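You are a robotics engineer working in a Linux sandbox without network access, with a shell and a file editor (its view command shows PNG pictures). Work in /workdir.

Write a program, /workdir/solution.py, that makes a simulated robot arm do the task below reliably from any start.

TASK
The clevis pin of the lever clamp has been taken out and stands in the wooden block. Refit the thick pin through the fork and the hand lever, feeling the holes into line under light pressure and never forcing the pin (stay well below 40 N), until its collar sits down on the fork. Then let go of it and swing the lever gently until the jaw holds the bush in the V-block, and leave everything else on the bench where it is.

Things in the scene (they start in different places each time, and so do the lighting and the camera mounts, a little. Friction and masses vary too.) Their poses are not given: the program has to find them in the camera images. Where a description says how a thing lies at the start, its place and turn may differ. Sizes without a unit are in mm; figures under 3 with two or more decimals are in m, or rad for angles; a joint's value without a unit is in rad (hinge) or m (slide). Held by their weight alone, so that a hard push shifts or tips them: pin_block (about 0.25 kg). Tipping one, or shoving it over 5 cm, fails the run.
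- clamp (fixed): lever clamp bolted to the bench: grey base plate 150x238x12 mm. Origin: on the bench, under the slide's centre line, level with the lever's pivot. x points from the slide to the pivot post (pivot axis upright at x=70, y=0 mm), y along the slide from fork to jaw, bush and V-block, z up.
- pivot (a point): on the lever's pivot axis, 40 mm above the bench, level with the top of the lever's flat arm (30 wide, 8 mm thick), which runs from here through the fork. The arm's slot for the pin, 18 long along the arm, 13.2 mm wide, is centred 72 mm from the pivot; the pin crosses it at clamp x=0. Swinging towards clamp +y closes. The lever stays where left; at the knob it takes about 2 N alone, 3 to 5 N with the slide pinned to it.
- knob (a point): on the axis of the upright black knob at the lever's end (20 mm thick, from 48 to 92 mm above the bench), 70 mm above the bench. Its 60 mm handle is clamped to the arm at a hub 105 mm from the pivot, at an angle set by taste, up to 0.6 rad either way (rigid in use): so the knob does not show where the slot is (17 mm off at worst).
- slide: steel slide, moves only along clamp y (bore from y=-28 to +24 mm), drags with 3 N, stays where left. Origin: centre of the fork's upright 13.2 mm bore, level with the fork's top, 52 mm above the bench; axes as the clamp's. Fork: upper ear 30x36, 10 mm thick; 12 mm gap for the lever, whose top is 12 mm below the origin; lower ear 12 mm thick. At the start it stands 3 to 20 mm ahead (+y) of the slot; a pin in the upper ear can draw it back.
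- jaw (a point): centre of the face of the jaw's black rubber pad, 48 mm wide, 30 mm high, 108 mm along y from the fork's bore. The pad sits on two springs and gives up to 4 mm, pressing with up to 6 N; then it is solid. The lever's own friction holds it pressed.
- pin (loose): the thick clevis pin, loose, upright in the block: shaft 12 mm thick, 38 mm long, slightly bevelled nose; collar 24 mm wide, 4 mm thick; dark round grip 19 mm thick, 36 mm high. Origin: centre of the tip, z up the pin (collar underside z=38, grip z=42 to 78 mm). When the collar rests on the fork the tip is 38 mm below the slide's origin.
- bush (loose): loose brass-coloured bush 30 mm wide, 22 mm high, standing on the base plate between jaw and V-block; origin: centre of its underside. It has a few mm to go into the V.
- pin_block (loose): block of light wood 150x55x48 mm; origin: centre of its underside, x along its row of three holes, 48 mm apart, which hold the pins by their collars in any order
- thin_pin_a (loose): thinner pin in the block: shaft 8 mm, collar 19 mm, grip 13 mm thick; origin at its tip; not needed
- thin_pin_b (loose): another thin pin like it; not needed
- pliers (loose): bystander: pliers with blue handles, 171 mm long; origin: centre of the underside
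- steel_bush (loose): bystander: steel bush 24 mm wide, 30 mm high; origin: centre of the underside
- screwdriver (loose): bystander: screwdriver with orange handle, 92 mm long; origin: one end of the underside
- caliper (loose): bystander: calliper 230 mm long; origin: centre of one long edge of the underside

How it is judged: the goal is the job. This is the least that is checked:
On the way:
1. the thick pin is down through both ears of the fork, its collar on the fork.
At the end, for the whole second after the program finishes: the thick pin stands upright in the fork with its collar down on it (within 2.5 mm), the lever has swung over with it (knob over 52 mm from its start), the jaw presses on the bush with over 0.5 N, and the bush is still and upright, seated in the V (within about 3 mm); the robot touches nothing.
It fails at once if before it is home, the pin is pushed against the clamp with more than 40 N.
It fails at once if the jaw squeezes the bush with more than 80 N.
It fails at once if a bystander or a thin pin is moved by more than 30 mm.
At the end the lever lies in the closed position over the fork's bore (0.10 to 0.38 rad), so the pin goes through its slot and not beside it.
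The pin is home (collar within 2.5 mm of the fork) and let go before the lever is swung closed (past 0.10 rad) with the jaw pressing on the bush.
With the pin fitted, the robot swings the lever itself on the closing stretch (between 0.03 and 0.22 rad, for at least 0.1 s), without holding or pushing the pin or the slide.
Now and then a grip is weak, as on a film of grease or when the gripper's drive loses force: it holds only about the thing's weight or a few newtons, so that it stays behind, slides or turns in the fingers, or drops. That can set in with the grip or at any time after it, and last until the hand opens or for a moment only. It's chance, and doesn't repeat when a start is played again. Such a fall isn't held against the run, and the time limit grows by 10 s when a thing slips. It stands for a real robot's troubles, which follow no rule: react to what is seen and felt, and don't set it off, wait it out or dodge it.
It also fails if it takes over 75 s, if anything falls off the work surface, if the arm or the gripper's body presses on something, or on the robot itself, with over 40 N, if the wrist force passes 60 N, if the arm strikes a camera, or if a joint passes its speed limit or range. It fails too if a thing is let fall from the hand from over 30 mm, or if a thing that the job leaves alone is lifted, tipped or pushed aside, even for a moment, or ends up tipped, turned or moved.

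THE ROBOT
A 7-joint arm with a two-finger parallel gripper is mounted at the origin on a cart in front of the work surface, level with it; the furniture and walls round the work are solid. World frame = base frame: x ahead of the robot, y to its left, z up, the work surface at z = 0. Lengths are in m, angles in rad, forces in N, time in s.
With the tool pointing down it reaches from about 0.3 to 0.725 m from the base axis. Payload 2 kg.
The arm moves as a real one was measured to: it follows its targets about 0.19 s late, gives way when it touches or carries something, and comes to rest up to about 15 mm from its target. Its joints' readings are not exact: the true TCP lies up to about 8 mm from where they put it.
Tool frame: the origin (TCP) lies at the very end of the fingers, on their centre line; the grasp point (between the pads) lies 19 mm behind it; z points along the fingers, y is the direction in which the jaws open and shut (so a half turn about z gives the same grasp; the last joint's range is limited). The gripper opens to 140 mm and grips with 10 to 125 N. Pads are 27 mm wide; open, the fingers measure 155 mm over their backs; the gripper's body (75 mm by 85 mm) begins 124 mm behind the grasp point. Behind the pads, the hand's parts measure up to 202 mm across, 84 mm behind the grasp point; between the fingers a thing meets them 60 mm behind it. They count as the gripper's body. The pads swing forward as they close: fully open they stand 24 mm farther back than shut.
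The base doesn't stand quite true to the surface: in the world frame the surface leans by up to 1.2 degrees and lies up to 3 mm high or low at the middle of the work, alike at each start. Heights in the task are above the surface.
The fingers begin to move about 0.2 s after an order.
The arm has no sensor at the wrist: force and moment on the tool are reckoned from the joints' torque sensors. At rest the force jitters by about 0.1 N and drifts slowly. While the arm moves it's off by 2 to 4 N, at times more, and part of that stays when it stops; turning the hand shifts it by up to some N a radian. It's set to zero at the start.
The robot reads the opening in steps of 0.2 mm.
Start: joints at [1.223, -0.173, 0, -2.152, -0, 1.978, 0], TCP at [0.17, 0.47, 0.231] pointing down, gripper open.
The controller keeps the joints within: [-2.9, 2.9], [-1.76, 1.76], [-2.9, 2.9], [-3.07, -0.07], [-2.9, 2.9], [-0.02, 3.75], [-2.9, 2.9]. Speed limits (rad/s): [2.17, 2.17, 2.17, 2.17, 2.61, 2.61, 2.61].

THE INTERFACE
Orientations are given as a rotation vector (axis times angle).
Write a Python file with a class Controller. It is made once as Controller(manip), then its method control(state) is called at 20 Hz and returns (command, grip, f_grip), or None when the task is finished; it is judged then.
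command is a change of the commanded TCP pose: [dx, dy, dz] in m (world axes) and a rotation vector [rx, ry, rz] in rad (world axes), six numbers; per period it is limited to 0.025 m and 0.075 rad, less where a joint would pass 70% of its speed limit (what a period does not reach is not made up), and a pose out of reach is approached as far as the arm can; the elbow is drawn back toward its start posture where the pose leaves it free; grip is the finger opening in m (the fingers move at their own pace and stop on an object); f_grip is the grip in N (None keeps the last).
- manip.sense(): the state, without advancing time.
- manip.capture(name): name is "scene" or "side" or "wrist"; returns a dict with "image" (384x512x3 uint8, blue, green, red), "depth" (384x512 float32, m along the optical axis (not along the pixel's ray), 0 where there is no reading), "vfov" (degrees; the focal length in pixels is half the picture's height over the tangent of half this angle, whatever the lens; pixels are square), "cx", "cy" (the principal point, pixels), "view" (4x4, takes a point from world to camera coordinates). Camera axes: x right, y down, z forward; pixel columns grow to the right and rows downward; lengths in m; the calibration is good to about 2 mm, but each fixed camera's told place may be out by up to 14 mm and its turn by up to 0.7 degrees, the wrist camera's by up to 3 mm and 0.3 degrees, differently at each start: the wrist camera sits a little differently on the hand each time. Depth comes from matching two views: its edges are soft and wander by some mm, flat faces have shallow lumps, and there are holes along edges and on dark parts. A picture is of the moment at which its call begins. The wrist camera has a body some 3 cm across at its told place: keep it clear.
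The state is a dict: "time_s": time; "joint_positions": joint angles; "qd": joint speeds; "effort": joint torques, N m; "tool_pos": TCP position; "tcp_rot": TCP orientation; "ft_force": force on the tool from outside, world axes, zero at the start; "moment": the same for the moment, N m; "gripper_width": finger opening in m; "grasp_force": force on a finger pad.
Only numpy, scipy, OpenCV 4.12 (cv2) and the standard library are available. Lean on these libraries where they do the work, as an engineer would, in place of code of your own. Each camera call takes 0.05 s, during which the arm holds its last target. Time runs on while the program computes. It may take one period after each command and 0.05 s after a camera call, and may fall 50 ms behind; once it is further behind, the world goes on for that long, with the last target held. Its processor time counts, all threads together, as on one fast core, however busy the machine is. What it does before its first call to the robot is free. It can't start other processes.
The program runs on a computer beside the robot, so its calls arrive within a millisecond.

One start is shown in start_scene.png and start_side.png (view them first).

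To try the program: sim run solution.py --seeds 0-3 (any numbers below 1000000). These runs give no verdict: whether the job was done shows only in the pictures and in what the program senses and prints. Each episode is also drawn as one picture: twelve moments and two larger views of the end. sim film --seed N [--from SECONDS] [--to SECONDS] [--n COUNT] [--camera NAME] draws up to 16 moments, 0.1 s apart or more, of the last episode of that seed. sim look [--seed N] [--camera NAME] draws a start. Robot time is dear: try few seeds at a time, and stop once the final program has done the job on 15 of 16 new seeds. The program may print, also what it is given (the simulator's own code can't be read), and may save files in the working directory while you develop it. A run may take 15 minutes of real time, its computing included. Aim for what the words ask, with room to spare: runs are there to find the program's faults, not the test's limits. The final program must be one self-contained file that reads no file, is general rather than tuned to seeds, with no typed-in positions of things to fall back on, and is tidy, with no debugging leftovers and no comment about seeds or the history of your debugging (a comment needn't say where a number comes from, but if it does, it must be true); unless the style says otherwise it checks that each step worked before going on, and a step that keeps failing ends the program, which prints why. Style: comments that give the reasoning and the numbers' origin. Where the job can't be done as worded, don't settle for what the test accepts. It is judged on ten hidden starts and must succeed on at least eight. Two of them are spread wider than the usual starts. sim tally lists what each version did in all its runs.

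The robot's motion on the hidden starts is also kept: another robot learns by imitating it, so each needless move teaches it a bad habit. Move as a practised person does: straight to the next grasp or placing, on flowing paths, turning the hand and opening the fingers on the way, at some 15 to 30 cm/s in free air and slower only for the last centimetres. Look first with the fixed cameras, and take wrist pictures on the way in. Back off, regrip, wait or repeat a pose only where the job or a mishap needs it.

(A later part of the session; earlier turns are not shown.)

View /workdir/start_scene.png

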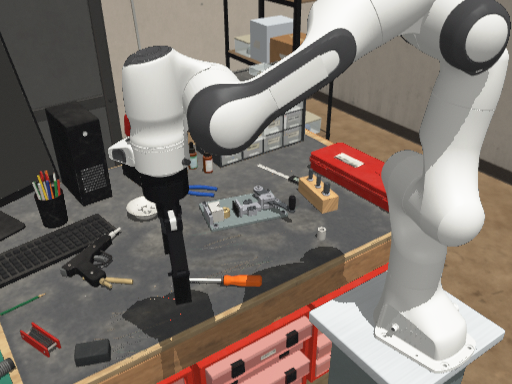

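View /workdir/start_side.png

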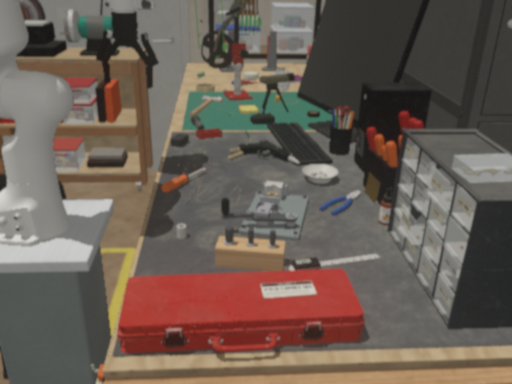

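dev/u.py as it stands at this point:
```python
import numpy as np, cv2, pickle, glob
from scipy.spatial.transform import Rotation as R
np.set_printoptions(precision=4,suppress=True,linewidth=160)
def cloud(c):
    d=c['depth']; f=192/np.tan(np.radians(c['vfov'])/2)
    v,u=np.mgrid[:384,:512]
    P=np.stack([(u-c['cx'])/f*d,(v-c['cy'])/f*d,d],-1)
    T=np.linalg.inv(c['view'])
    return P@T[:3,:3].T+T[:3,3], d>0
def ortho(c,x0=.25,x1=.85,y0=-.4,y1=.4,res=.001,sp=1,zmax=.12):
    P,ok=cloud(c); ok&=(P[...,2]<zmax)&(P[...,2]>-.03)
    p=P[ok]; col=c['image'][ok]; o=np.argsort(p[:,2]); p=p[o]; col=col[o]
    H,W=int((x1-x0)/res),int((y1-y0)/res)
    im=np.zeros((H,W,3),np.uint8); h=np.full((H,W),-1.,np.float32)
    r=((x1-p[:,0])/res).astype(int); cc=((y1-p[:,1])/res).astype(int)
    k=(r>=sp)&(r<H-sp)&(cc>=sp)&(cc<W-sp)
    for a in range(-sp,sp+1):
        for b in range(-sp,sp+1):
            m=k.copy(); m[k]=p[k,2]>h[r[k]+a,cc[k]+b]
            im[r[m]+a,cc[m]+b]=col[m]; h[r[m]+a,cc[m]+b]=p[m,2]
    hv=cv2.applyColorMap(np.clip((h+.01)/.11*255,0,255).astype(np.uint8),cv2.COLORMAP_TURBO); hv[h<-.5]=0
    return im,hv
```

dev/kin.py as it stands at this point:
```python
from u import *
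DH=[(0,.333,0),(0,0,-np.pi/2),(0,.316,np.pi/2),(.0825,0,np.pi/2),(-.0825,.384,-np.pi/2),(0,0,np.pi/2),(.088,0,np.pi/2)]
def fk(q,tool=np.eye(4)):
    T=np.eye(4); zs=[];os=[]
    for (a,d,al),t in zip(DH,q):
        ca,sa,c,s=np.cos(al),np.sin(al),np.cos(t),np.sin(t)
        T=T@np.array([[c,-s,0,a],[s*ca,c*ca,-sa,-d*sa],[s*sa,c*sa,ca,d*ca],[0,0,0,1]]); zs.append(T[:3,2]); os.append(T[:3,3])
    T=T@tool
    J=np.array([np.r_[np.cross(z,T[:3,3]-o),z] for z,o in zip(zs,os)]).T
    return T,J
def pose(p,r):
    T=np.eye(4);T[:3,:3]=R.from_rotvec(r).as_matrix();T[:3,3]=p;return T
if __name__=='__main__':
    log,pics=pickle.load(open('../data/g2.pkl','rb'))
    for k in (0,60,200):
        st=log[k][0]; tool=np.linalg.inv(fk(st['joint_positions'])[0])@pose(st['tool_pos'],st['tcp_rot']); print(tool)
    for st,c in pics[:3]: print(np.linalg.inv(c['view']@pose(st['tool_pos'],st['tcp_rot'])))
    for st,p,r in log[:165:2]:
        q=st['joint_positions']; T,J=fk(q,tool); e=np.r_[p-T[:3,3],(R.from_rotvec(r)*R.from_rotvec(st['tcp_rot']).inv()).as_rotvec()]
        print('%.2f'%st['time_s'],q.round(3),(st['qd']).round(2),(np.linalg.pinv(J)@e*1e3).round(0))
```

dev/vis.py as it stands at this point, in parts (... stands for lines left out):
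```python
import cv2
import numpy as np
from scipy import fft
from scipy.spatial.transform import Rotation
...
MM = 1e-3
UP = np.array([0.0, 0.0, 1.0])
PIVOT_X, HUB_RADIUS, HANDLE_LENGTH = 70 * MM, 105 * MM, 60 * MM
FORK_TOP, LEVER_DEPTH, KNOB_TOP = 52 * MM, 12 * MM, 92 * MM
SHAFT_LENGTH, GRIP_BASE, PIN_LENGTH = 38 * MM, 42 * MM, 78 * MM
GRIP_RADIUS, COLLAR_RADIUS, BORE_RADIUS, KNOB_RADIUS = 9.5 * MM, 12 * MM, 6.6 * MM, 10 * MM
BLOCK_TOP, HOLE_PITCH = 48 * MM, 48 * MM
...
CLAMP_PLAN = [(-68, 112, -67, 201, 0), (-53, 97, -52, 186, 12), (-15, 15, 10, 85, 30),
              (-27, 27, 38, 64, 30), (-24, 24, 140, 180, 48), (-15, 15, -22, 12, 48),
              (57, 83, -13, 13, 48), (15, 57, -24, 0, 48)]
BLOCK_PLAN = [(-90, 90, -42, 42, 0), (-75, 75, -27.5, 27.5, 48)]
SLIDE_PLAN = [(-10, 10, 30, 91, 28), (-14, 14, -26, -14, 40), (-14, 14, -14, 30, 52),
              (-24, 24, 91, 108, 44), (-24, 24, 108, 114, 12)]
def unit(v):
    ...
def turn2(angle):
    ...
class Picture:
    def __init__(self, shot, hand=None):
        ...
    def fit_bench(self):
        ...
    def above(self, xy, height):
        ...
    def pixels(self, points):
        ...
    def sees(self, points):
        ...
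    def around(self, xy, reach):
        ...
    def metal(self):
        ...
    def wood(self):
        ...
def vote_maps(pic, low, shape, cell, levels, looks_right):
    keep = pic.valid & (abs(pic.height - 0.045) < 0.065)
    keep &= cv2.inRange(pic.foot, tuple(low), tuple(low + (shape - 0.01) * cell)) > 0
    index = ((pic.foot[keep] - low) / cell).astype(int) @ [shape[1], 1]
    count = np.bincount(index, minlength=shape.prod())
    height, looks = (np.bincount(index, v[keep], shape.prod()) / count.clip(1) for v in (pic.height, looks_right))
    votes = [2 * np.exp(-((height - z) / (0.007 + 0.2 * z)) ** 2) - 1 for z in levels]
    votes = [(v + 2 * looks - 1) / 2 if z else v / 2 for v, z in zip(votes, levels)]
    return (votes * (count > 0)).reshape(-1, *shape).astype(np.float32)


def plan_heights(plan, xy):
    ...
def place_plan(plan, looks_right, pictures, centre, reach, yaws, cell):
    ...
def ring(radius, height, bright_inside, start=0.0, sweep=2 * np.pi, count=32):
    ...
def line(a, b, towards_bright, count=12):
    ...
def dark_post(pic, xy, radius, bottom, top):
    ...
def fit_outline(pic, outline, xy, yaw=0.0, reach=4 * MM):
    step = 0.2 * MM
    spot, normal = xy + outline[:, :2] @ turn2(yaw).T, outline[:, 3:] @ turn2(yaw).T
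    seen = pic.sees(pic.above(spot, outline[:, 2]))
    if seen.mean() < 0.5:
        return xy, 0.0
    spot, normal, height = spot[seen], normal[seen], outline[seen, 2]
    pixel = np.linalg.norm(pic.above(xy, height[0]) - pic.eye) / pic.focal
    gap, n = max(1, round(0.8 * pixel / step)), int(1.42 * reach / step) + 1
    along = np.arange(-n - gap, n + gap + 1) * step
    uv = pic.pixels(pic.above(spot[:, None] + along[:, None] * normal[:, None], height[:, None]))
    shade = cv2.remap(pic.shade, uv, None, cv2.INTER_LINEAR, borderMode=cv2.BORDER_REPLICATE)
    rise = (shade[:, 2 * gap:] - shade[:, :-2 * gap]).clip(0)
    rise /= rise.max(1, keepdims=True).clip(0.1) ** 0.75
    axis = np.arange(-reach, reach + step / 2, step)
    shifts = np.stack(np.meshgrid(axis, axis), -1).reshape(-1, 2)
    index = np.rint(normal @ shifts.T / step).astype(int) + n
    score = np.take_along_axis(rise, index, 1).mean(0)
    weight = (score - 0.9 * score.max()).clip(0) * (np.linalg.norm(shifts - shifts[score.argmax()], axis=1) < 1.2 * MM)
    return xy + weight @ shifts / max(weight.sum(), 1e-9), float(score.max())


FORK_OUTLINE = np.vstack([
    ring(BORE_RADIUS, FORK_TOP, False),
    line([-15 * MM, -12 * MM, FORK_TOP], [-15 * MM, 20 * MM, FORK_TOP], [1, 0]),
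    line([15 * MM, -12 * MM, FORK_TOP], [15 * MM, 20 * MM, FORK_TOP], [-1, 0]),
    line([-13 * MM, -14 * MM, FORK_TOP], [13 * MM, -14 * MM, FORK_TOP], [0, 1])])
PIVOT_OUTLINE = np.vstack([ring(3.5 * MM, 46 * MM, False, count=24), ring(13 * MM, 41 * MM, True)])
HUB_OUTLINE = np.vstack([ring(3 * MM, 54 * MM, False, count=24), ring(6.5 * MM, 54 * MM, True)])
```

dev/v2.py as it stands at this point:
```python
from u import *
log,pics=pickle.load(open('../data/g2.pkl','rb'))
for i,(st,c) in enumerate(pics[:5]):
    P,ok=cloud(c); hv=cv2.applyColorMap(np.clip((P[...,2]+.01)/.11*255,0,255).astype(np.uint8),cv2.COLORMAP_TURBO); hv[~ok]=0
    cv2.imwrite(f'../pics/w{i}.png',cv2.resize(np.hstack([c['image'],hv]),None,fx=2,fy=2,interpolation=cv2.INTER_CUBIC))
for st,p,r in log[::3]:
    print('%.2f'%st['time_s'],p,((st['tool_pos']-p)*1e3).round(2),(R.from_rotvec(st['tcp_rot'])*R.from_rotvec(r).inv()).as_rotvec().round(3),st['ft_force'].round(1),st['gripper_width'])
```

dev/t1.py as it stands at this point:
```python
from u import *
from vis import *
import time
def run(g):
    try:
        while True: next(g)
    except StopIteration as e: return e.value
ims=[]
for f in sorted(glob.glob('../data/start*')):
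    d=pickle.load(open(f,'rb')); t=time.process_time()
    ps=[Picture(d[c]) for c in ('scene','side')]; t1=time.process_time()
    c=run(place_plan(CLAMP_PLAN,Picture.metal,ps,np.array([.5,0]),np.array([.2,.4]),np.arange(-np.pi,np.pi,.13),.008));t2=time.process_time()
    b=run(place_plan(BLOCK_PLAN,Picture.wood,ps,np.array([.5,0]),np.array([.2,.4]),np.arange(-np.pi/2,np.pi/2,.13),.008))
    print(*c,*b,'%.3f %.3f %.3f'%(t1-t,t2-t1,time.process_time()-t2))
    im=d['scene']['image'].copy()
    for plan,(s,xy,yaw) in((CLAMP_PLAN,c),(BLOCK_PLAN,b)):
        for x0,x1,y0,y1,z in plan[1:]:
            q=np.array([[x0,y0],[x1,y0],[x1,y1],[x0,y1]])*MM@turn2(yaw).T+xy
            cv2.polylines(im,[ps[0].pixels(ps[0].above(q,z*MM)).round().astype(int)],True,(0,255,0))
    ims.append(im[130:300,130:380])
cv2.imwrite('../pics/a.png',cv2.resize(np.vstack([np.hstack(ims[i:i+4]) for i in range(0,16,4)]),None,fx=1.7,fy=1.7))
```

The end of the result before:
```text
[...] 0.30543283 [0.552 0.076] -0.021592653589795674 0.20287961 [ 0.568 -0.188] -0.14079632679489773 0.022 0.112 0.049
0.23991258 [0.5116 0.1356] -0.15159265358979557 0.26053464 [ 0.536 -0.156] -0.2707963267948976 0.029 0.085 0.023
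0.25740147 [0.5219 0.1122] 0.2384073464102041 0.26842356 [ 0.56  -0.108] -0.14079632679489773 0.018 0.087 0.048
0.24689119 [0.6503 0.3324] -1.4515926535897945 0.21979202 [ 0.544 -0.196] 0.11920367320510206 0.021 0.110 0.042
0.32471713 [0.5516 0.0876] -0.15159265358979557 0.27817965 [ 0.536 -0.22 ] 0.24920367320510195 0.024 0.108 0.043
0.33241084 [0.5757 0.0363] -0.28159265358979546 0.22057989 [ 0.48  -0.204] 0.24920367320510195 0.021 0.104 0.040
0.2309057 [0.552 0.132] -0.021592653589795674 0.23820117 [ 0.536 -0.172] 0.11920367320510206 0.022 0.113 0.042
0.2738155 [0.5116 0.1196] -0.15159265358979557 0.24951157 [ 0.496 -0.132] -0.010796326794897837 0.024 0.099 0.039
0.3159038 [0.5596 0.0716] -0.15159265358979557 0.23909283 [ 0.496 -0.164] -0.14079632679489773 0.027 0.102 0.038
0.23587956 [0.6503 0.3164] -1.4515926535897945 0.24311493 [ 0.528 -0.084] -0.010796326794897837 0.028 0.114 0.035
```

```bash
cd /workdir/dev; cat > t2.py <<'E'
from u import *
from vis import *
fs=sorted(glob.glob('../data/start*')); ims=[]
for i in (4,9,15):
    d=pickle.load(open(fs[i],'rb')); row=[]
    for c in ('scene','side'):
        p=Picture(d[c]); print(p.plane)
        hv=cv2.applyColorMap(np.clip((p.height+.015)/.075*255,0,255).astype(np.uint8),cv2.COLORMAP_TURBO); hv[~p.valid]=0
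        m=np.dstack([p.metal()*255]*3).astype(np.uint8)
        row+=[hv[100:350,50:420],m[100:350,50:420]]
    ims.append(np.hstack(row))
cv2.imwrite('../pics/a.png',np.vstack(ims))
E
python3 t2.py
```

View /workdir/pics/a.png

```text
[-0.0165 -0.0034  0.0126]
[-0.0084  0.0061  0.0163]
[-0.0063  0.0093  0.0016]
[-0.0167  0.011   0.008 ]
[-0.0107  0.0085  0.0009]
[-0.0174 -0.0011  0.007 ]
```

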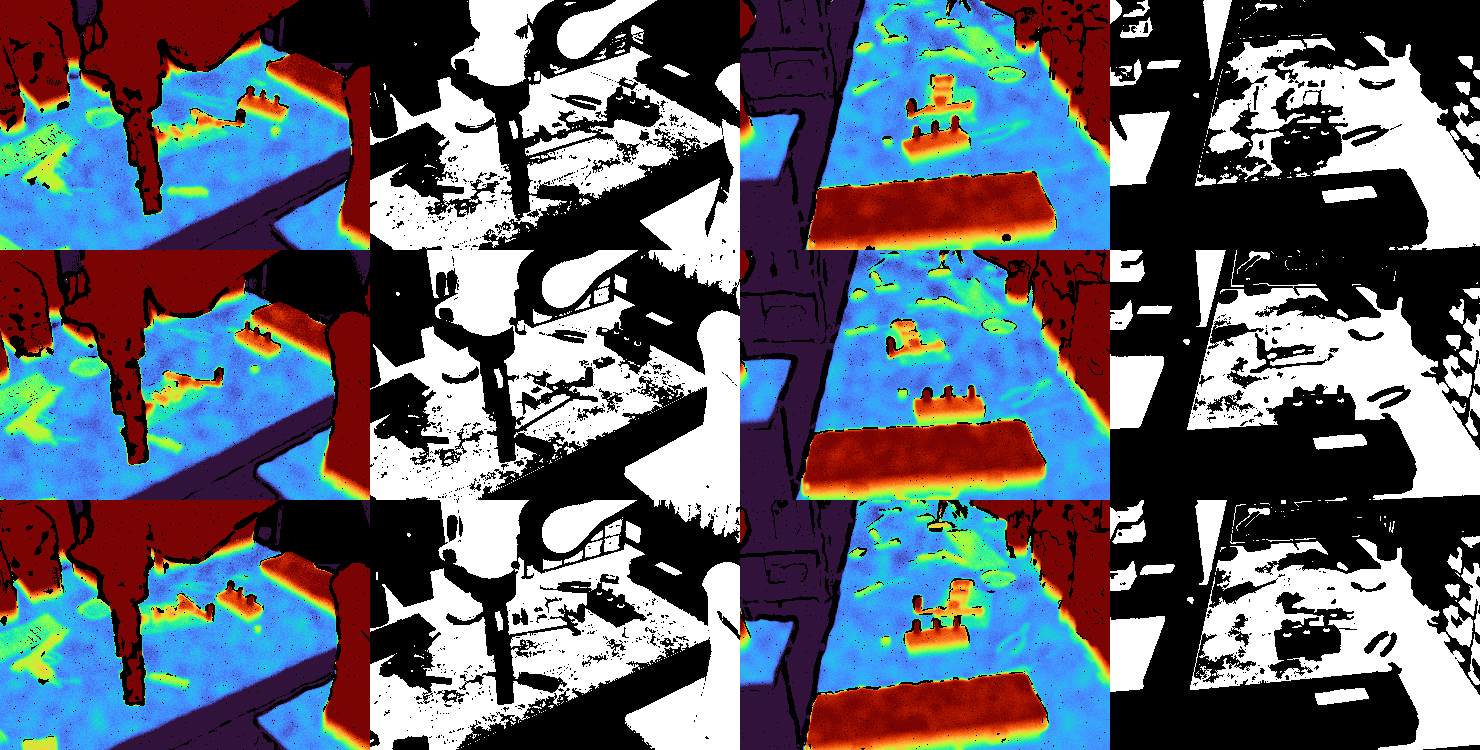

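```bash
cd /workdir/dev; python3 - <<'E'
s=open('vis.py').read()
s=s.replace('''    votes = [2 * np.exp(-((height - z) / (0.007 + 0.2 * z)) ** 2) - 1 for z in levels]
    votes = [(v + 2 * looks - 1) / 2 if z else v / 2 for v, z in zip(votes, levels)]
''','''    fits = [np.exp(-((height - z) / (0.007 + 0.3 * z)) ** 2) * (looks if z else 1) for z in levels]
    votes = [(2 * fit - 1) * (1 + z / 0.012) for fit, z in zip(fits, levels)]
''').replace("- 0.1)","- 0.3)").replace("< 60","< 80")
open('vis.py','w').write(s)
E
python3 t1.py
cat > t2.py <<'E'
from u import *
from vis import *
from kin import pose
import time
def run(g):
    try:
        while True: next(g)
    except StopIteration as e: return e.value
log,pics=pickle.load(open('../data/g2.pkl','rb')); ims=[]
for st,c in pics[:6]:
    t=time.process_time()
    p=Picture(c,pose(st['tool_pos'],st['tcp_rot']));t1=time.process_time()
    s,xy,yaw=run(place_plan(CLAMP_PLAN,Picture.metal,[p],np.array([.512,.068]),.04,np.arange(-.3,.3,.04),.003));t2=time.process_time()
    b=fit_outline(p,FORK_OUTLINE,xy+turn2(yaw)@[0,-.008],yaw); t3=time.process_time()
    pv=fit_outline(p,PIVOT_OUTLINE,xy+turn2(yaw)@[.07,0],yaw)
    hb=fit_outline(p,HUB_OUTLINE,xy+turn2(yaw)@[-.030,-.029],yaw)
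    print(s,xy,round(yaw,2),*b,(pv[0]-b[0]),pv[1],hb[0]-b[0],hb[1],'%.3f %.3f %.3f'%(t1-t,t2-t1,t3-t2))
    im=cv2.resize(c['image'],None,fx=5,fy=5,interpolation=cv2.INTER_CUBIC)
    for o,(q,_) in((FORK_OUTLINE,b),(PIVOT_OUTLINE,pv),(HUB_OUTLINE,hb)):
        for u in p.pixels(p.above(q+o[:,:2]@turn2(yaw).T,o[:,2])): cv2.circle(im,tuple(int(x) for x in u*5+2.5),1,(0,0,255),-1)
    u=(p.pixels(p.above(xy+[.015,-.01],.05))*5).astype(int); im=cv2.copyMakeBorder(im,320,320,320,320,0); ims.append(im[u[1]:u[1]+640,u[0]:u[0]+640])
cv2.imwrite('../pics/a.png',np.vstack([np.hstack(ims[:3]),np.hstack(ims[3:])]))
E
python3 t2.py
```

View /workdir/pics/a.png

```text
0.44339368 [0.512 0.068] -0.021592653589795674 0.7582259 [ 0.608 -0.084] 0.37920367320510184 0.061 0.117 0.045
0.4941706 [0.5859 0.0482] 0.2384073464102041 1.0645865 [ 0.64 -0.14] 0.11920367320510206 0.064 0.115 0.047
0.48953924 [0.5837 0.0363] -0.28159265358979546 0.9010949 [ 0.568 -0.14 ] 0.24920367320510195 0.027 0.119 0.035
0.50134814 [0.512 0.124] -0.021592653589795674 0.9128888 [ 0.568 -0.156] 0.37920367320510184 0.029 0.121 0.048
0.2341978 [0.5356 0.0796] -0.15159265358979557 0.847903 [ 0.512 -0.124] 0.37920367320510184 0.027 0.131 0.051
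0.5503416 [0.5437 0.0523] -0.28159265358979546 1.0790263 [ 0.568 -0.116] 0.11920367320510206 0.021 0.111 0.047
0.50775796 [0.544 0.076] -0.021592653589795674 0.7675086 [ 0.568 -0.188] -0.14079632679489773 0.019 0.062 0.025
0.443911 [0.5116 0.1356] -0.15159265358979557 0.8903945 [ 0.536 -0.148] -0.14079632679489773 0.018 0.088 0.033
0.42809153 [0.5219 0.1122] 0.2384073464102041 1.1693885 [ 0.568 -0.108] -0.2707963267948976 0.022 0.064 0.024
0.30340806 [0.4899 0.1282] 0.2384073464102041 0.827512 [ 0.544 -0.196] 0.11920367320510206 0.016 0.061 0.024
0.45219243 [0.5436 0.0876] -0.15159265358979557 1.2713377 [ 0.544 -0.228] 0.24920367320510195 0.015 0.079 0.027
0.5314557 [0.5757 0.0443] -0.28159265358979546 0.8991193 [ 0.488 -0.212] 0.24920367320510195 0.015 0.057 0.026
0.27785137 [0.5356 0.1356] -0.15159265358979557 0.6711749 [ 0.536 -0.172] 0.11920367320510206 0.022 0.080 0.030
0.40867034 [0.5036 0.1196] -0.15159265358979557 0.6404861 [ 0.496 -0.132] -0.010796326794897837 0.015 0.073 0.026
0.48167723 [0.5596 0.0796] -0.15159265358979557 0.9705281 [ 0.496 -0.164] -0.2707963267948976 0.018 0.070 0.025
0.35160968 [0.5837 0.0683] -0.28159265358979546 0.7904358 [ 0.528 -0.084] 0.11920367320510206 0.022 0.069 0.026
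1.0245001 [0.5359 0.0578] 0.06 [0.534  0.0467] 0.6638067364692688 [0.069  0.0116] 0.5448548793792725 [-0.03   -0.0228] 0.41752904653549194 0.052 0.153 0.009
0.8146328 [0.5359 0.0608] 0.06 [0.533  0.0508] 0.6103103756904602 [0.0693 0.0111] 0.46576419472694397 [-0.0253 -0.0207] 0.0 0.033 0.143 0.008
0.8332037 [0.5299 0.0638] 0.06 [0.5286 0.0531] 0.4130546450614929 [0.0683 0.0114] 0.4053666591644287 [-0.0308 -0.0215] 0.44366905093193054 0.016 0.074 0.005
1.2589962 [0.5329 0.0548] 0.06 [0.5319 0.0476] 0.8258352875709534 [0.0691 0.0107] 0.4913792312145233 [-0.0272 -0.0235] 0.0 0.015 0.057 0.004
1.002767 [0.5329 0.0608] 0.06 [0.5323 0.0491] 0.6560540795326233 [0.0693 0.012 ] 0.3465871214866638 [-0.0314 -0.0222] 0.37069693207740784 0.012 0.048 0.004
1.0114388 [0.5329 0.0608] 0.06 [0.5323 0.0491] 0.6289735436439514 [0.0693 0.012 ] 0.36801573634147644 [-0.0314 -0.0223] 0.37570708990097046 0.013 0.037 0.003
```

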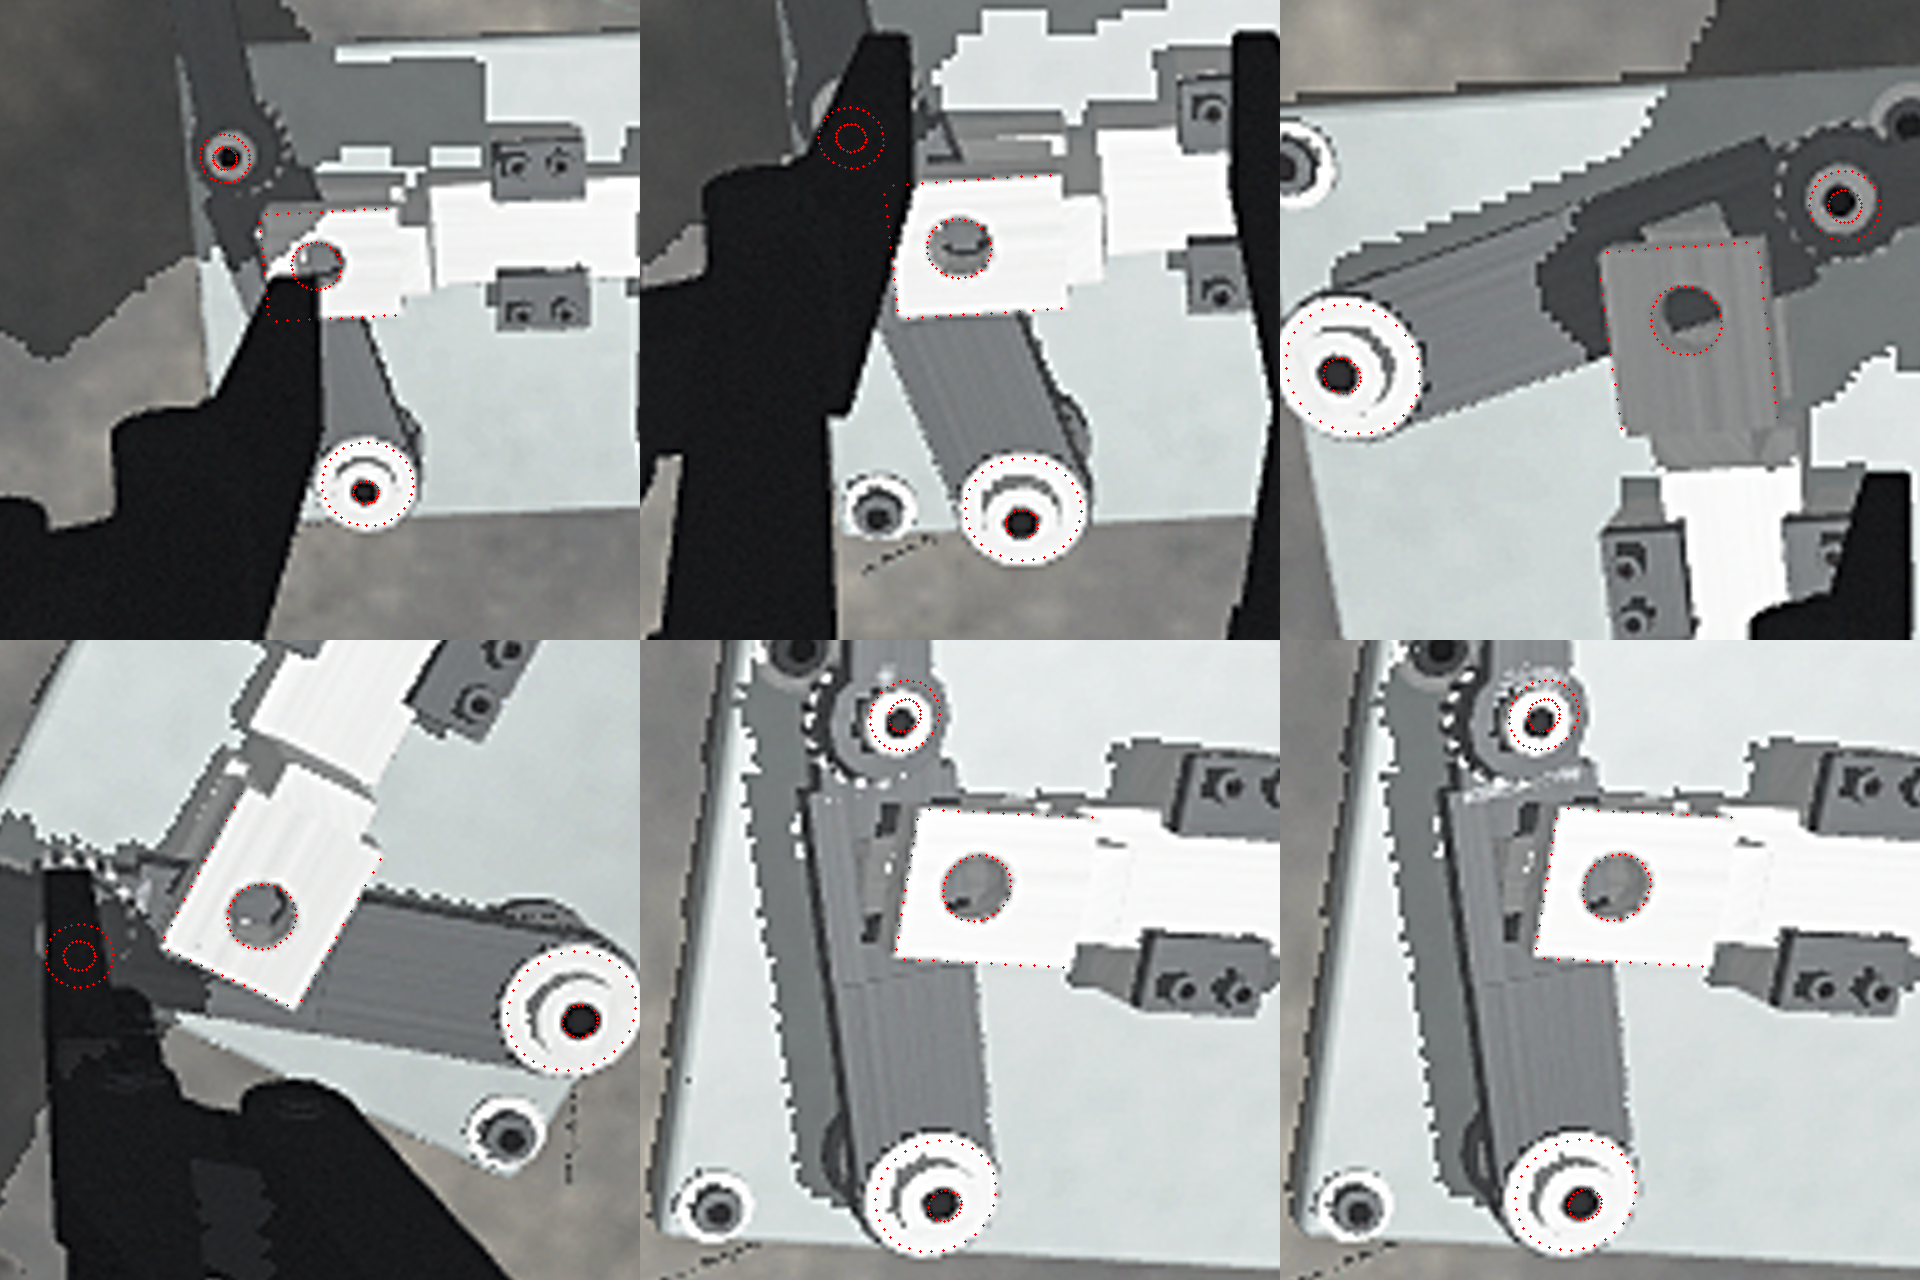

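```bash
cd /workdir; sed -i 's/ring(13 \* MM, 41 \* MM, True)/ring(14 * MM, 42 * MM, True)/; s/ring(3 \* MM, 54 \* MM, False, count=24), ring(6.5 \* MM, 54/ring(2.6 * MM, 55 * MM, False, count=24), ring(6.5 * MM, 55/' dev/vis.py
cat > dev/ctl.py <<'E'


def pose_of(state):
    pose = np.eye(4)
    pose[:3, :3], pose[:3, 3] = Rotation.from_rotvec(state["tcp_rot"]).as_matrix(), state["tool_pos"]
    return pose


def gap(a, b):
    return np.r_[a[:3, 3] - b[:3, 3], Rotation.from_matrix(a[:3, :3] @ b[:3, :3].T).as_rotvec()]


def shifted(pose, by):
    out = np.eye(4)
    out[:3, :3], out[:3, 3] = Rotation.from_rotvec(by[3:]).as_matrix() @ pose[:3, :3], pose[:3, 3] + by[:3]
    return out


def capped(v, limit):
    return v * min(1.0, limit / max(np.linalg.norm(v), 1e-12))


def hand_down(position, up, yaw):
    y = unit(np.cross(-up, [np.cos(yaw), np.sin(yaw), 0.0]))
    pose = np.eye(4)
    pose[:3] = np.c_[np.cross(y, -up), y, -up, position]
    return pose


def progress(t, duration):
    ramp = min(0.7, duration / 2)
    def run_up(s):
        s = max(s, 0.0)
        return s - ramp / 2 if s > ramp else (s - ramp / np.pi * np.sin(np.pi * s / ramp)) / 2
    return 1.0 if t >= duration else (run_up(t) - run_up(t - duration + ramp)) / (duration - ramp)


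class Arm:
    def __init__(self, state):
        self.pose = self.goal = self.sent = self.midway = self.expected = pose_of(state)
        self.time = state["time_s"]
        self.strokes = []
        self.bias = np.zeros(6)
        self.trim = np.ones(6)
        self.force = np.zeros(3)
        self.speed = 0.0
        self.dt = 0.05

    def update(self, state):
        pose = pose_of(state)
        self.dt = max(state["time_s"] - self.time, 1e-3)
        self.speed = np.linalg.norm(pose[:3, 3] - self.pose[:3, 3]) / self.dt
        self.pose, self.time = pose, state["time_s"]
        self.force += 0.5 * (state["ft_force"] - self.force)

    @property
    def position(self):
        return self.pose[:3, 3]

    def left(self):
        return sum((way * (1 - progress(self.time - t, span)) for t, span, way in self.strokes), np.zeros(6))

    def time_left(self):
        return max([t + span - self.time for t, span, _ in self.strokes], default=0.0)

    def go(self, goal, speed=0.28, least=0.3):
        way = gap(goal, shifted(self.goal, -self.left())) - self.left()
        cruise = max(np.linalg.norm(way[:3]) / speed, np.linalg.norm(way[3:]) / 1.0)
        span = max(least, cruise + min(cruise, 0.7), 2.2 * np.sqrt(np.linalg.norm(way[:3])))
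        self.strokes.append((self.time, span, way))
        self.goal = goal

    def nudge(self, by):
        self.goal = shifted(self.goal, np.r_[by, 0, 0, 0])

    def command(self):
        self.strokes = [s for s in self.strokes if self.time < s[0] + s[1]]
        reference = shifted(self.goal, -self.left())
        error = gap(self.expected, self.pose)
        error = np.r_[capped(error[:3], 4 * MM), capped(error[3:], 0.02)] * self.trim
        rate = np.r_[4 * error[:3] + 3 * MM * np.tanh(error[:3] / (0.4 * MM)), 2.5 * error[3:]]
        self.bias += rate * min(self.dt, 0.1)
        self.bias = np.r_[capped(self.bias[:3], 20 * MM), capped(self.bias[3:], 0.06)]
        step = gap(shifted(reference, self.bias + 0.5 * error), self.sent)
        step = np.r_[capped(step[:3], 0.021), capped(step[3:], 0.06)]
        self.sent = shifted(self.sent, step)
        follow = 1 - np.exp(-self.dt / 0.115)
        self.midway = shifted(self.midway, follow * gap(reference, self.midway))
        self.expected = shifted(self.expected, follow * gap(self.midway, self.expected))
        return step


class Trouble(Exception):
    pass


def scan(values, misfit):
    return values[np.argmin([misfit(v) for v in values])]


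def misfit(plan, xy, height):
    off = abs(plan_heights(plan, xy) - height)
    off = off[np.isfinite(off)]
    return (np.minimum(off, 12 * MM).sum() + 20 * 6 * MM) / (off.size + 20)


LEVER_PLAN = [(-112, -15, -19, 19, 12), (-112, -15, -13, 13, 40), (-112, -96, -8, 8, 52)]


def survey_clamp(pic, origin, yaw):
    score, origin, yaw = yield from place_plan(CLAMP_PLAN, Picture.metal, [pic], origin, 0.04,
                                               yaw + np.arange(-0.3, 0.3, 0.04), 3 * MM)
    axes = turn2(yaw)
    xy, height = pic.around(origin, 0.14)
    xy, height = (xy[::2] - origin) @ axes, height[::2]
    track = abs(xy[:, 0]) < 24 * MM
    slide = scan(np.arange(-30, 26) * MM, lambda s: misfit(SLIDE_PLAN, xy[track] - [0, s], height[track]))
    yield
    arm = (abs(xy[:, 0]) > 19 * MM) & (abs(xy[:, 0]) < 55 * MM) & (abs(xy[:, 1]) < 70 * MM)
    swing = scan(np.arange(-0.5, 0.4, 0.015), lambda a: misfit(LEVER_PLAN, (xy[arm] - [PIVOT_X, 0]) @ turn2(-a), height[arm]))
    yield
    bore, s1 = fit_outline(pic, FORK_OUTLINE, origin + axes @ [0, slide], yaw)
    pivot, s2 = fit_outline(pic, PIVOT_OUTLINE, origin + axes @ [PIVOT_X, 0])
    hub, s3 = fit_outline(pic, HUB_OUTLINE, pivot + turn2(yaw - swing) @ [-HUB_RADIUS, 0])
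    yield
    to_hub = (hub - pivot) @ axes
    swing2 = np.arctan2(to_hub[1], -to_hub[0])
    draw = ((bore - pivot) @ axes)[1] - PIVOT_X * np.tan(swing2)
    xy, height = pic.around(hub, 0.08)
    tall = xy[(height > 80 * MM) & (abs(np.linalg.norm(xy - hub, axis=1) - HANDLE_LENGTH) < 15 * MM)]
    knob = np.median(tall, 0)
    print("survey", score, origin, yaw, "slide", slide, "swing", swing, swing2, s1, s2, s3, "draw", draw, np.linalg.norm(to_hub), "knob", knob, len(tall), np.linalg.norm(knob - hub), (bore - pivot) @ axes)
    return dict(yaw=yaw, bore=pic.above(bore, FORK_TOP), pivot=pivot - bore, knob=knob - bore, swing=swing2, draw=draw, up=pic.up)


def jaw_centre(pic, opening):
    tips = cv2.inRange(pic.in_hand, (-0.02, -opening / 2 - 0.015, -0.04), (0.02, opening / 2 + 0.015, 0.002)) > 0
    y = pic.in_hand[..., 1][tips]
    return (np.median(y[y > 0]) + np.median(y[y < 0])) / 2


class Controller:
    def __init__(self, manip):
        self.manip = manip
        self.state = manip.sense()
        self.arm = Arm(self.state)
        self.opening, self.squeeze = 0.14, 60.0
        self.steps = self.job()

    def control(self, state):
        self.state = state
        self.arm.update(state)
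        try:
            next(self.steps)
        except StopIteration:
            return None
        except Trouble as why:
            print("Stopped:", why)
            return None
        return self.arm.command(), self.opening, self.squeeze

    def think(self, work):
        since = time.process_time()
        try:
            while True:
                next(work)
                if time.process_time() - since > 0.025:
                    yield
                    since = time.process_time()
        except StopIteration as done:
            return done.value

    def until(self, condition, patience=6.0):
        end = self.arm.time + patience
        while not condition() and self.arm.time < end:
            yield
        return condition()

    def look(self):
        shot = self.manip.capture("wrist")
        pic = Picture(shot, self.arm.pose)
        yield
        return pic

    def off(self, point):
        return np.linalg.norm((self.arm.position - point)[:2])

    def job(self):
        arm = self.arm
        pics = [Picture(self.manip.capture(name)) for name in ("scene", "side")]
        region = np.array([0.5, 0.0]), np.array([0.2, 0.4])
        _, origin, yaw = yield from self.think(place_plan(CLAMP_PLAN, Picture.metal, pics, *region, np.arange(-np.pi, np.pi, 0.13), 8 * MM))
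        _, block, row = yield from self.think(place_plan(BLOCK_PLAN, Picture.wood, pics, *region, np.arange(-np.pi / 2, np.pi / 2, 0.13), 8 * MM))
        yield
        hover = np.r_[block, 0.145]
        way = unit(hover[:2] - arm.position[:2])
        arm.go(hand_down(hover, UP, yaw))
        yield from self.until(lambda: (origin - arm.position[:2]) @ way < 0)
        pic = yield from self.look()
        clamp = yield from self.think(survey_clamp(pic, origin, yaw))
        yaw = clamp["yaw"]
        yield from self.until(lambda: self.off(hover) < 0.08)
        pic = yield from self.look()
        self.opening = 0.045
        _, block, row = yield from self.think(place_plan(BLOCK_PLAN, Picture.wood, [pic], block, 0.04, row + np.arange(-0.4, 0.4, 0.06), 3 * MM))
        fits = []
        for k in (-1, 0, 1):
            xy = block + turn2(row) @ [k * HOLE_PITCH, 0]
            fits.append(fit_outline(pic, dark_post(pic, xy, GRIP_RADIUS, 52 * MM, 88 * MM), xy))
            print("pin", xy, fits[-1], fit_outline(pic, dark_post(pic, xy, 6.5 * MM, 52 * MM, 88 * MM), xy))
        xy = max(fits, key=lambda f: f[1])[0]
        arm.go(hand_down(pic.above(xy, 0.105), pic.up, yaw), least=0.7)
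        yield from self.until(lambda: arm.time_left() < 0.1)
        pic = yield from self.look()
        xy, s = fit_outline(pic, dark_post(pic, xy, GRIP_RADIUS, 52 * MM, 88 * MM), xy)
        side = jaw_centre(pic, self.state["gripper_width"])
        print("pin", xy, s, side)
        arm.go(hand_down(pic.above(xy, 0.056) - side * arm.pose[:3, 1], pic.up, yaw), speed=0.12)
        yield from self.until(lambda: arm.time_left() <= 0 and np.linalg.norm(gap(arm.goal, arm.pose)[:3]) < 1 * MM, 2)
        self.opening = 0.0
        pic = yield from self.look()
        xy, s = fit_outline(pic, dark_post(pic, xy, GRIP_RADIUS, 52 * MM, 88 * MM), xy)
        tip = np.linalg.inv(pic.hand) @ np.r_[pic.above(xy, 10 * MM), 1]
        print("pin", xy, s, tip)
        arm.trim[:] = 0
        yield from self.until(lambda: self.state["grasp_force"] > 20, 1.5)
        print("width", self.state["gripper_width"])
        yield from self.look()
        arm.trim[:] = 1
        tip = tip[:3]
        z0 = arm.position[2]
        arm.go(shifted(arm.goal, np.r_[0.095 * pic.up, 0, 0, 0]), speed=0.2)
        yield from self.until(lambda: arm.position[2] > z0 + 0.035)

        def over(point, up):
            pose = hand_down(point, up, yaw)
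            pose[:3, 3] -= pose[:3, :3] @ tip
            return pose
        bore, up = clamp["bore"], clamp["up"]
        arm.go(over(bore + 0.05 * up, up))
        yield from self.until(lambda: self.off(bore) < 0.12)
        yield from self.look()
        yield from self.until(lambda: self.off(bore) < 0.015)
        for rise in (0.025, 0.008):
            pic = yield from self.look()
            xy, s = fit_outline(pic, FORK_OUTLINE, (bore - FORK_TOP * up)[:2], yaw, 7 * MM)
            bore, up = pic.above(xy, FORK_TOP), pic.up
            print("bore", bore, s, up)
            arm.go(over(bore + rise * up, up), speed=0.1, least=0.5)
            yield from self.until(lambda: arm.time_left() < 0.1)
        yield from self.until(lambda: False, 0.5)
        yield from self.look()
        axes = np.c_[turn2(yaw), [0, 0]].T
        cx, cy = np.r_[turn2(yaw)[:, 0], 0], np.r_[turn2(yaw)[:, 1], 0]

        def where():
            p = arm.position + arm.pose[:3, :3] @ tip - bore
            return np.array([p @ cx, p @ cy, p @ up])
        self.where = where
        zero = arm.force.copy()
        arm.trim[2] = 0

        def press(want, most):
            arm.nudge(-up * np.clip(3 * MM * (want - (arm.force - zero) @ up), -most, most) * 0.05)
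        end = arm.time + 3
        while where()[2] > -6.5 * MM and arm.time < end:
            press(7, 0.02)
            yield
        print("entered", arm.time, where())
        if where()[2] > -6.5 * MM:
            raise Trouble("no entry")
        arm.go(shifted(arm.goal, np.r_[-cy * max(0, clamp["draw"] - 2 * MM), 0, 0, 0]), speed=0.03)
        yield from self.until(lambda: arm.time_left() <= 0)
        end = arm.time + 3
        while where()[2] > -16 * MM and arm.time < end:
            press(6, 0.02)
            arm.nudge(-cy * 4 * MM * 0.05)
            yield
        print("slot", arm.time, where())
        arm.trim[:] = 0
        end = arm.time + 3
        while arm.time < end:
            press(10, 0.03)
            yield
        print("home", arm.time, where())
        yield from self.look()
        self.opening = 0.045
        arm.goal = arm.expected = arm.midway = arm.pose
        arm.bias[:] = 0
        yield from self.until(lambda: self.state["gripper_width"] > 0.04)
        arm.trim[:] = 1
        yield from self.look()
        knob = bore + np.r_[clamp["knob"], 0] + 14 * MM * up
        arm.go(hand_down(knob + 0.045 * cx, up, yaw), speed=0.15)
        yield from self.until(lambda: arm.time_left() < 0.2)
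        yield from self.look()
        arm.go(hand_down(knob, up, yaw), speed=0.15)
        yield from self.until(lambda: arm.time_left() <= 0)
        self.opening, self.squeeze = 0.0, 15
        yield from self.look()
        yield from self.until(lambda: self.state["grasp_force"] > 5, 1.5)
        pivot = bore + np.r_[clamp["pivot"], 0] + 14 * MM * up
        zero = arm.force.copy()
        arm.trim[:] = 0
        swing, spoke = clamp["swing"], knob - pivot
        while swing < 0.4:
            swing += 0.05 * (0.4 if swing < 0.1 else 0.1)
            r = Rotation.from_rotvec(-up * (swing - clamp["swing"])).apply(spoke)
            arm.goal = hand_down(pivot + r, up, yaw)
            push = (arm.force - zero) @ unit(np.cross(up, r))
            now = clamp["swing"] + np.arcsin(np.cross(unit(arm.position - pivot), unit(spoke)) @ up)
            print("%.2f cmd %.3f now %.3f push %.1f" % (arm.time, swing, now, push))
            if push > 14:
                break
            yield
        yield from self.look()
        arm.goal = arm.pose
        self.opening = 0.045
        yield from self.until(lambda: self.state["gripper_width"] > 0.04)
        arm.go(shifted(arm.goal, np.r_[0.06 * up, 0, 0, 0]))
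        yield from self.until(lambda: arm.time_left() <= 0)
        yield from self.look()
E
(echo "import time"; cat dev/vis.py dev/ctl.py) > solution.py
cat > dev/rec.py <<'E'
import sys, time, pickle, numpy as np
sys.path.insert(0,'/workdir'); sys.dont_write_bytecode=True
np.set_printoptions(precision=4,suppress=True,linewidth=200)
import solution
class Tap:
    def __init__(s,m,f): s.m,s.f=m,f; s.st=None
    def sense(s): return s.m.sense()
    def capture(s,n):
        c=s.m.capture(n); pickle.dump(('pic',n,s.st,c),s.f); return c
class Controller(solution.Controller):
    def __init__(s,m):
        name='/workdir/data/run_%d.pkl'%(time.time()%1e6); print(name)
        s.f=open(name,'wb'); s.tap=Tap(m,s.f); super().__init__(s.tap)
    def control(s,st):
        s.tap.st=st; out=super().control(st); a=s.arm
        pickle.dump(('st',st,dict(goal=a.goal,sent=a.sent,exp=a.expected,bias=a.bias.copy(),where=s.where() if getattr(s,'bore',1) is not None and getattr(s,'tip',1) is not None and hasattr(s,'where') else None)),s.f); s.f.flush()
        return out
E
cat >> dev/u.py <<'E'
def load(name=-1):
    if isinstance(name,int): name=sorted(glob.glob('/workdir/data/run_*'))[name]
    f=open(name,'rb'); S=[];P=[]
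    while True:
        try: r=pickle.load(f)
        except Exception: break
        (S if r[0]=='st' else P).append(r[1:])
    return S,P
E
cat > dev/tr.py <<'E'
from u import *
import sys
S,P=load(int(sys.argv[1])); t0,t1=map(float,sys.argv[2:4]); k=int(sys.argv[4])
np.set_printoptions(precision=1,floatmode='fixed',sign=' ')
f=lambda v:' '.join('%6.1f'%x for x in v)
for st,a in S[::k]:
    if t0<=st['time_s']<=t1:
        r=(R.from_matrix(a['exp'][:3,:3])*R.from_rotvec(st['tcp_rot']).inv()).as_rotvec()
        print('%5.2f'%st['time_s'],f(st['tool_pos']*1e3 if a['where'] is None else a['where']*1e3),'|e',f((a['exp'][:3,3]-st['tool_pos'])*1e3),'|r',' '.join('%3.0f'%x for x in r*1e3),'|s',f((a['sent'][:3,3]-st['tool_pos'])*1e3),'|F',f(st['ft_force']),'|%.1f %.0f'%(st['gripper_width']*1e3,st['grasp_force']))
E
cat > dev/pp.py <<'E'
from u import *
import sys
S,P=load(int(sys.argv[1])); P=[p for p in P if p[0]=='wrist']; ims=[]
z=len(sys.argv)>2
if z: P=[P[int(i)] for i in sys.argv[2].split(',')]
for n,st,c in P:
    im=c['image'].copy() if not z else cv2.resize(c['image'][160:280,185:315],None,fx=5,fy=5,interpolation=cv2.INTER_CUBIC)
    cv2.putText(im,'%d t=%.2f'%(len(ims),st['time_s']),(5,20),0,.7,(0,255,255),2); ims.append(im)
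w=3 if z else 4
while len(ims)%w: ims.append(ims[0]*0)
cv2.imwrite('/workdir/pics/a.png',np.vstack([np.hstack(ims[i:i+w]) for i in range(0,len(ims),w)]))
E
sim run dev/rec.py --seeds 0; cd dev; python3 pp.py -1
```

View /workdir/pics/a.png

```text
seed 0: ran (14.4 s)
  peaks (forces smoothed over 0.04 s; joint_speed as a share of its limit): {'wrist_N': 8.8, 'joint_speed': 0.32}
  printed:
    /workdir/data/run_224201.pkl
    survey 1.172905 [0.5329 0.0607] 0.03840734641020416 slide -0.01 swing -0.31999999999999984 -0.2850142764356163 0.8562801480293274 0.8189331889152527 0.5233308672904968 draw 0.01242806523855723 0.10436313196889961 knob [0.444  0.0162] 225 0.059713487004491236 [-0.0694 -0.0081]
    pin [ 0.5823 -0.1142] (array([ 0.5811, -0.1174]), 0.32529696822166443) (array([ 0.5811, -0.1137]), 0.5787106156349182)
    pin [ 0.6265 -0.0955] (array([ 0.6263, -0.0954]), 0.6247830986976624) (array([ 0.6235, -0.0942]), 0.4178992211818695)
    pin [ 0.6707 -0.0768] (array([ 0.6719, -0.0805]), 0.42044201493263245) (array([ 0.6703, -0.077 ]), 0.6402896642684937)
    pin [ 0.6253 -0.0944] 0.5489848256111145 -0.0019615442
    pin [ 0.6253 -0.0944] 0.0 [ 0.0028 -0.002   0.0451  1.    ]
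    width 0.015756
    bore [0.5332 0.0501 0.06  ] 0.5926356911659241 [0.0037 0.0205 0.9998]
    bore [0.5331 0.0506 0.0602] 0.4142806828022003 [0.0039 0.0196 0.9998]
    entered 13.1 [ 0.0003 -0.0002  0.0012]
    Stopped: no entry
seed 0 drawn, picture: /workdir/pics/film_18_0.png
1 run
```

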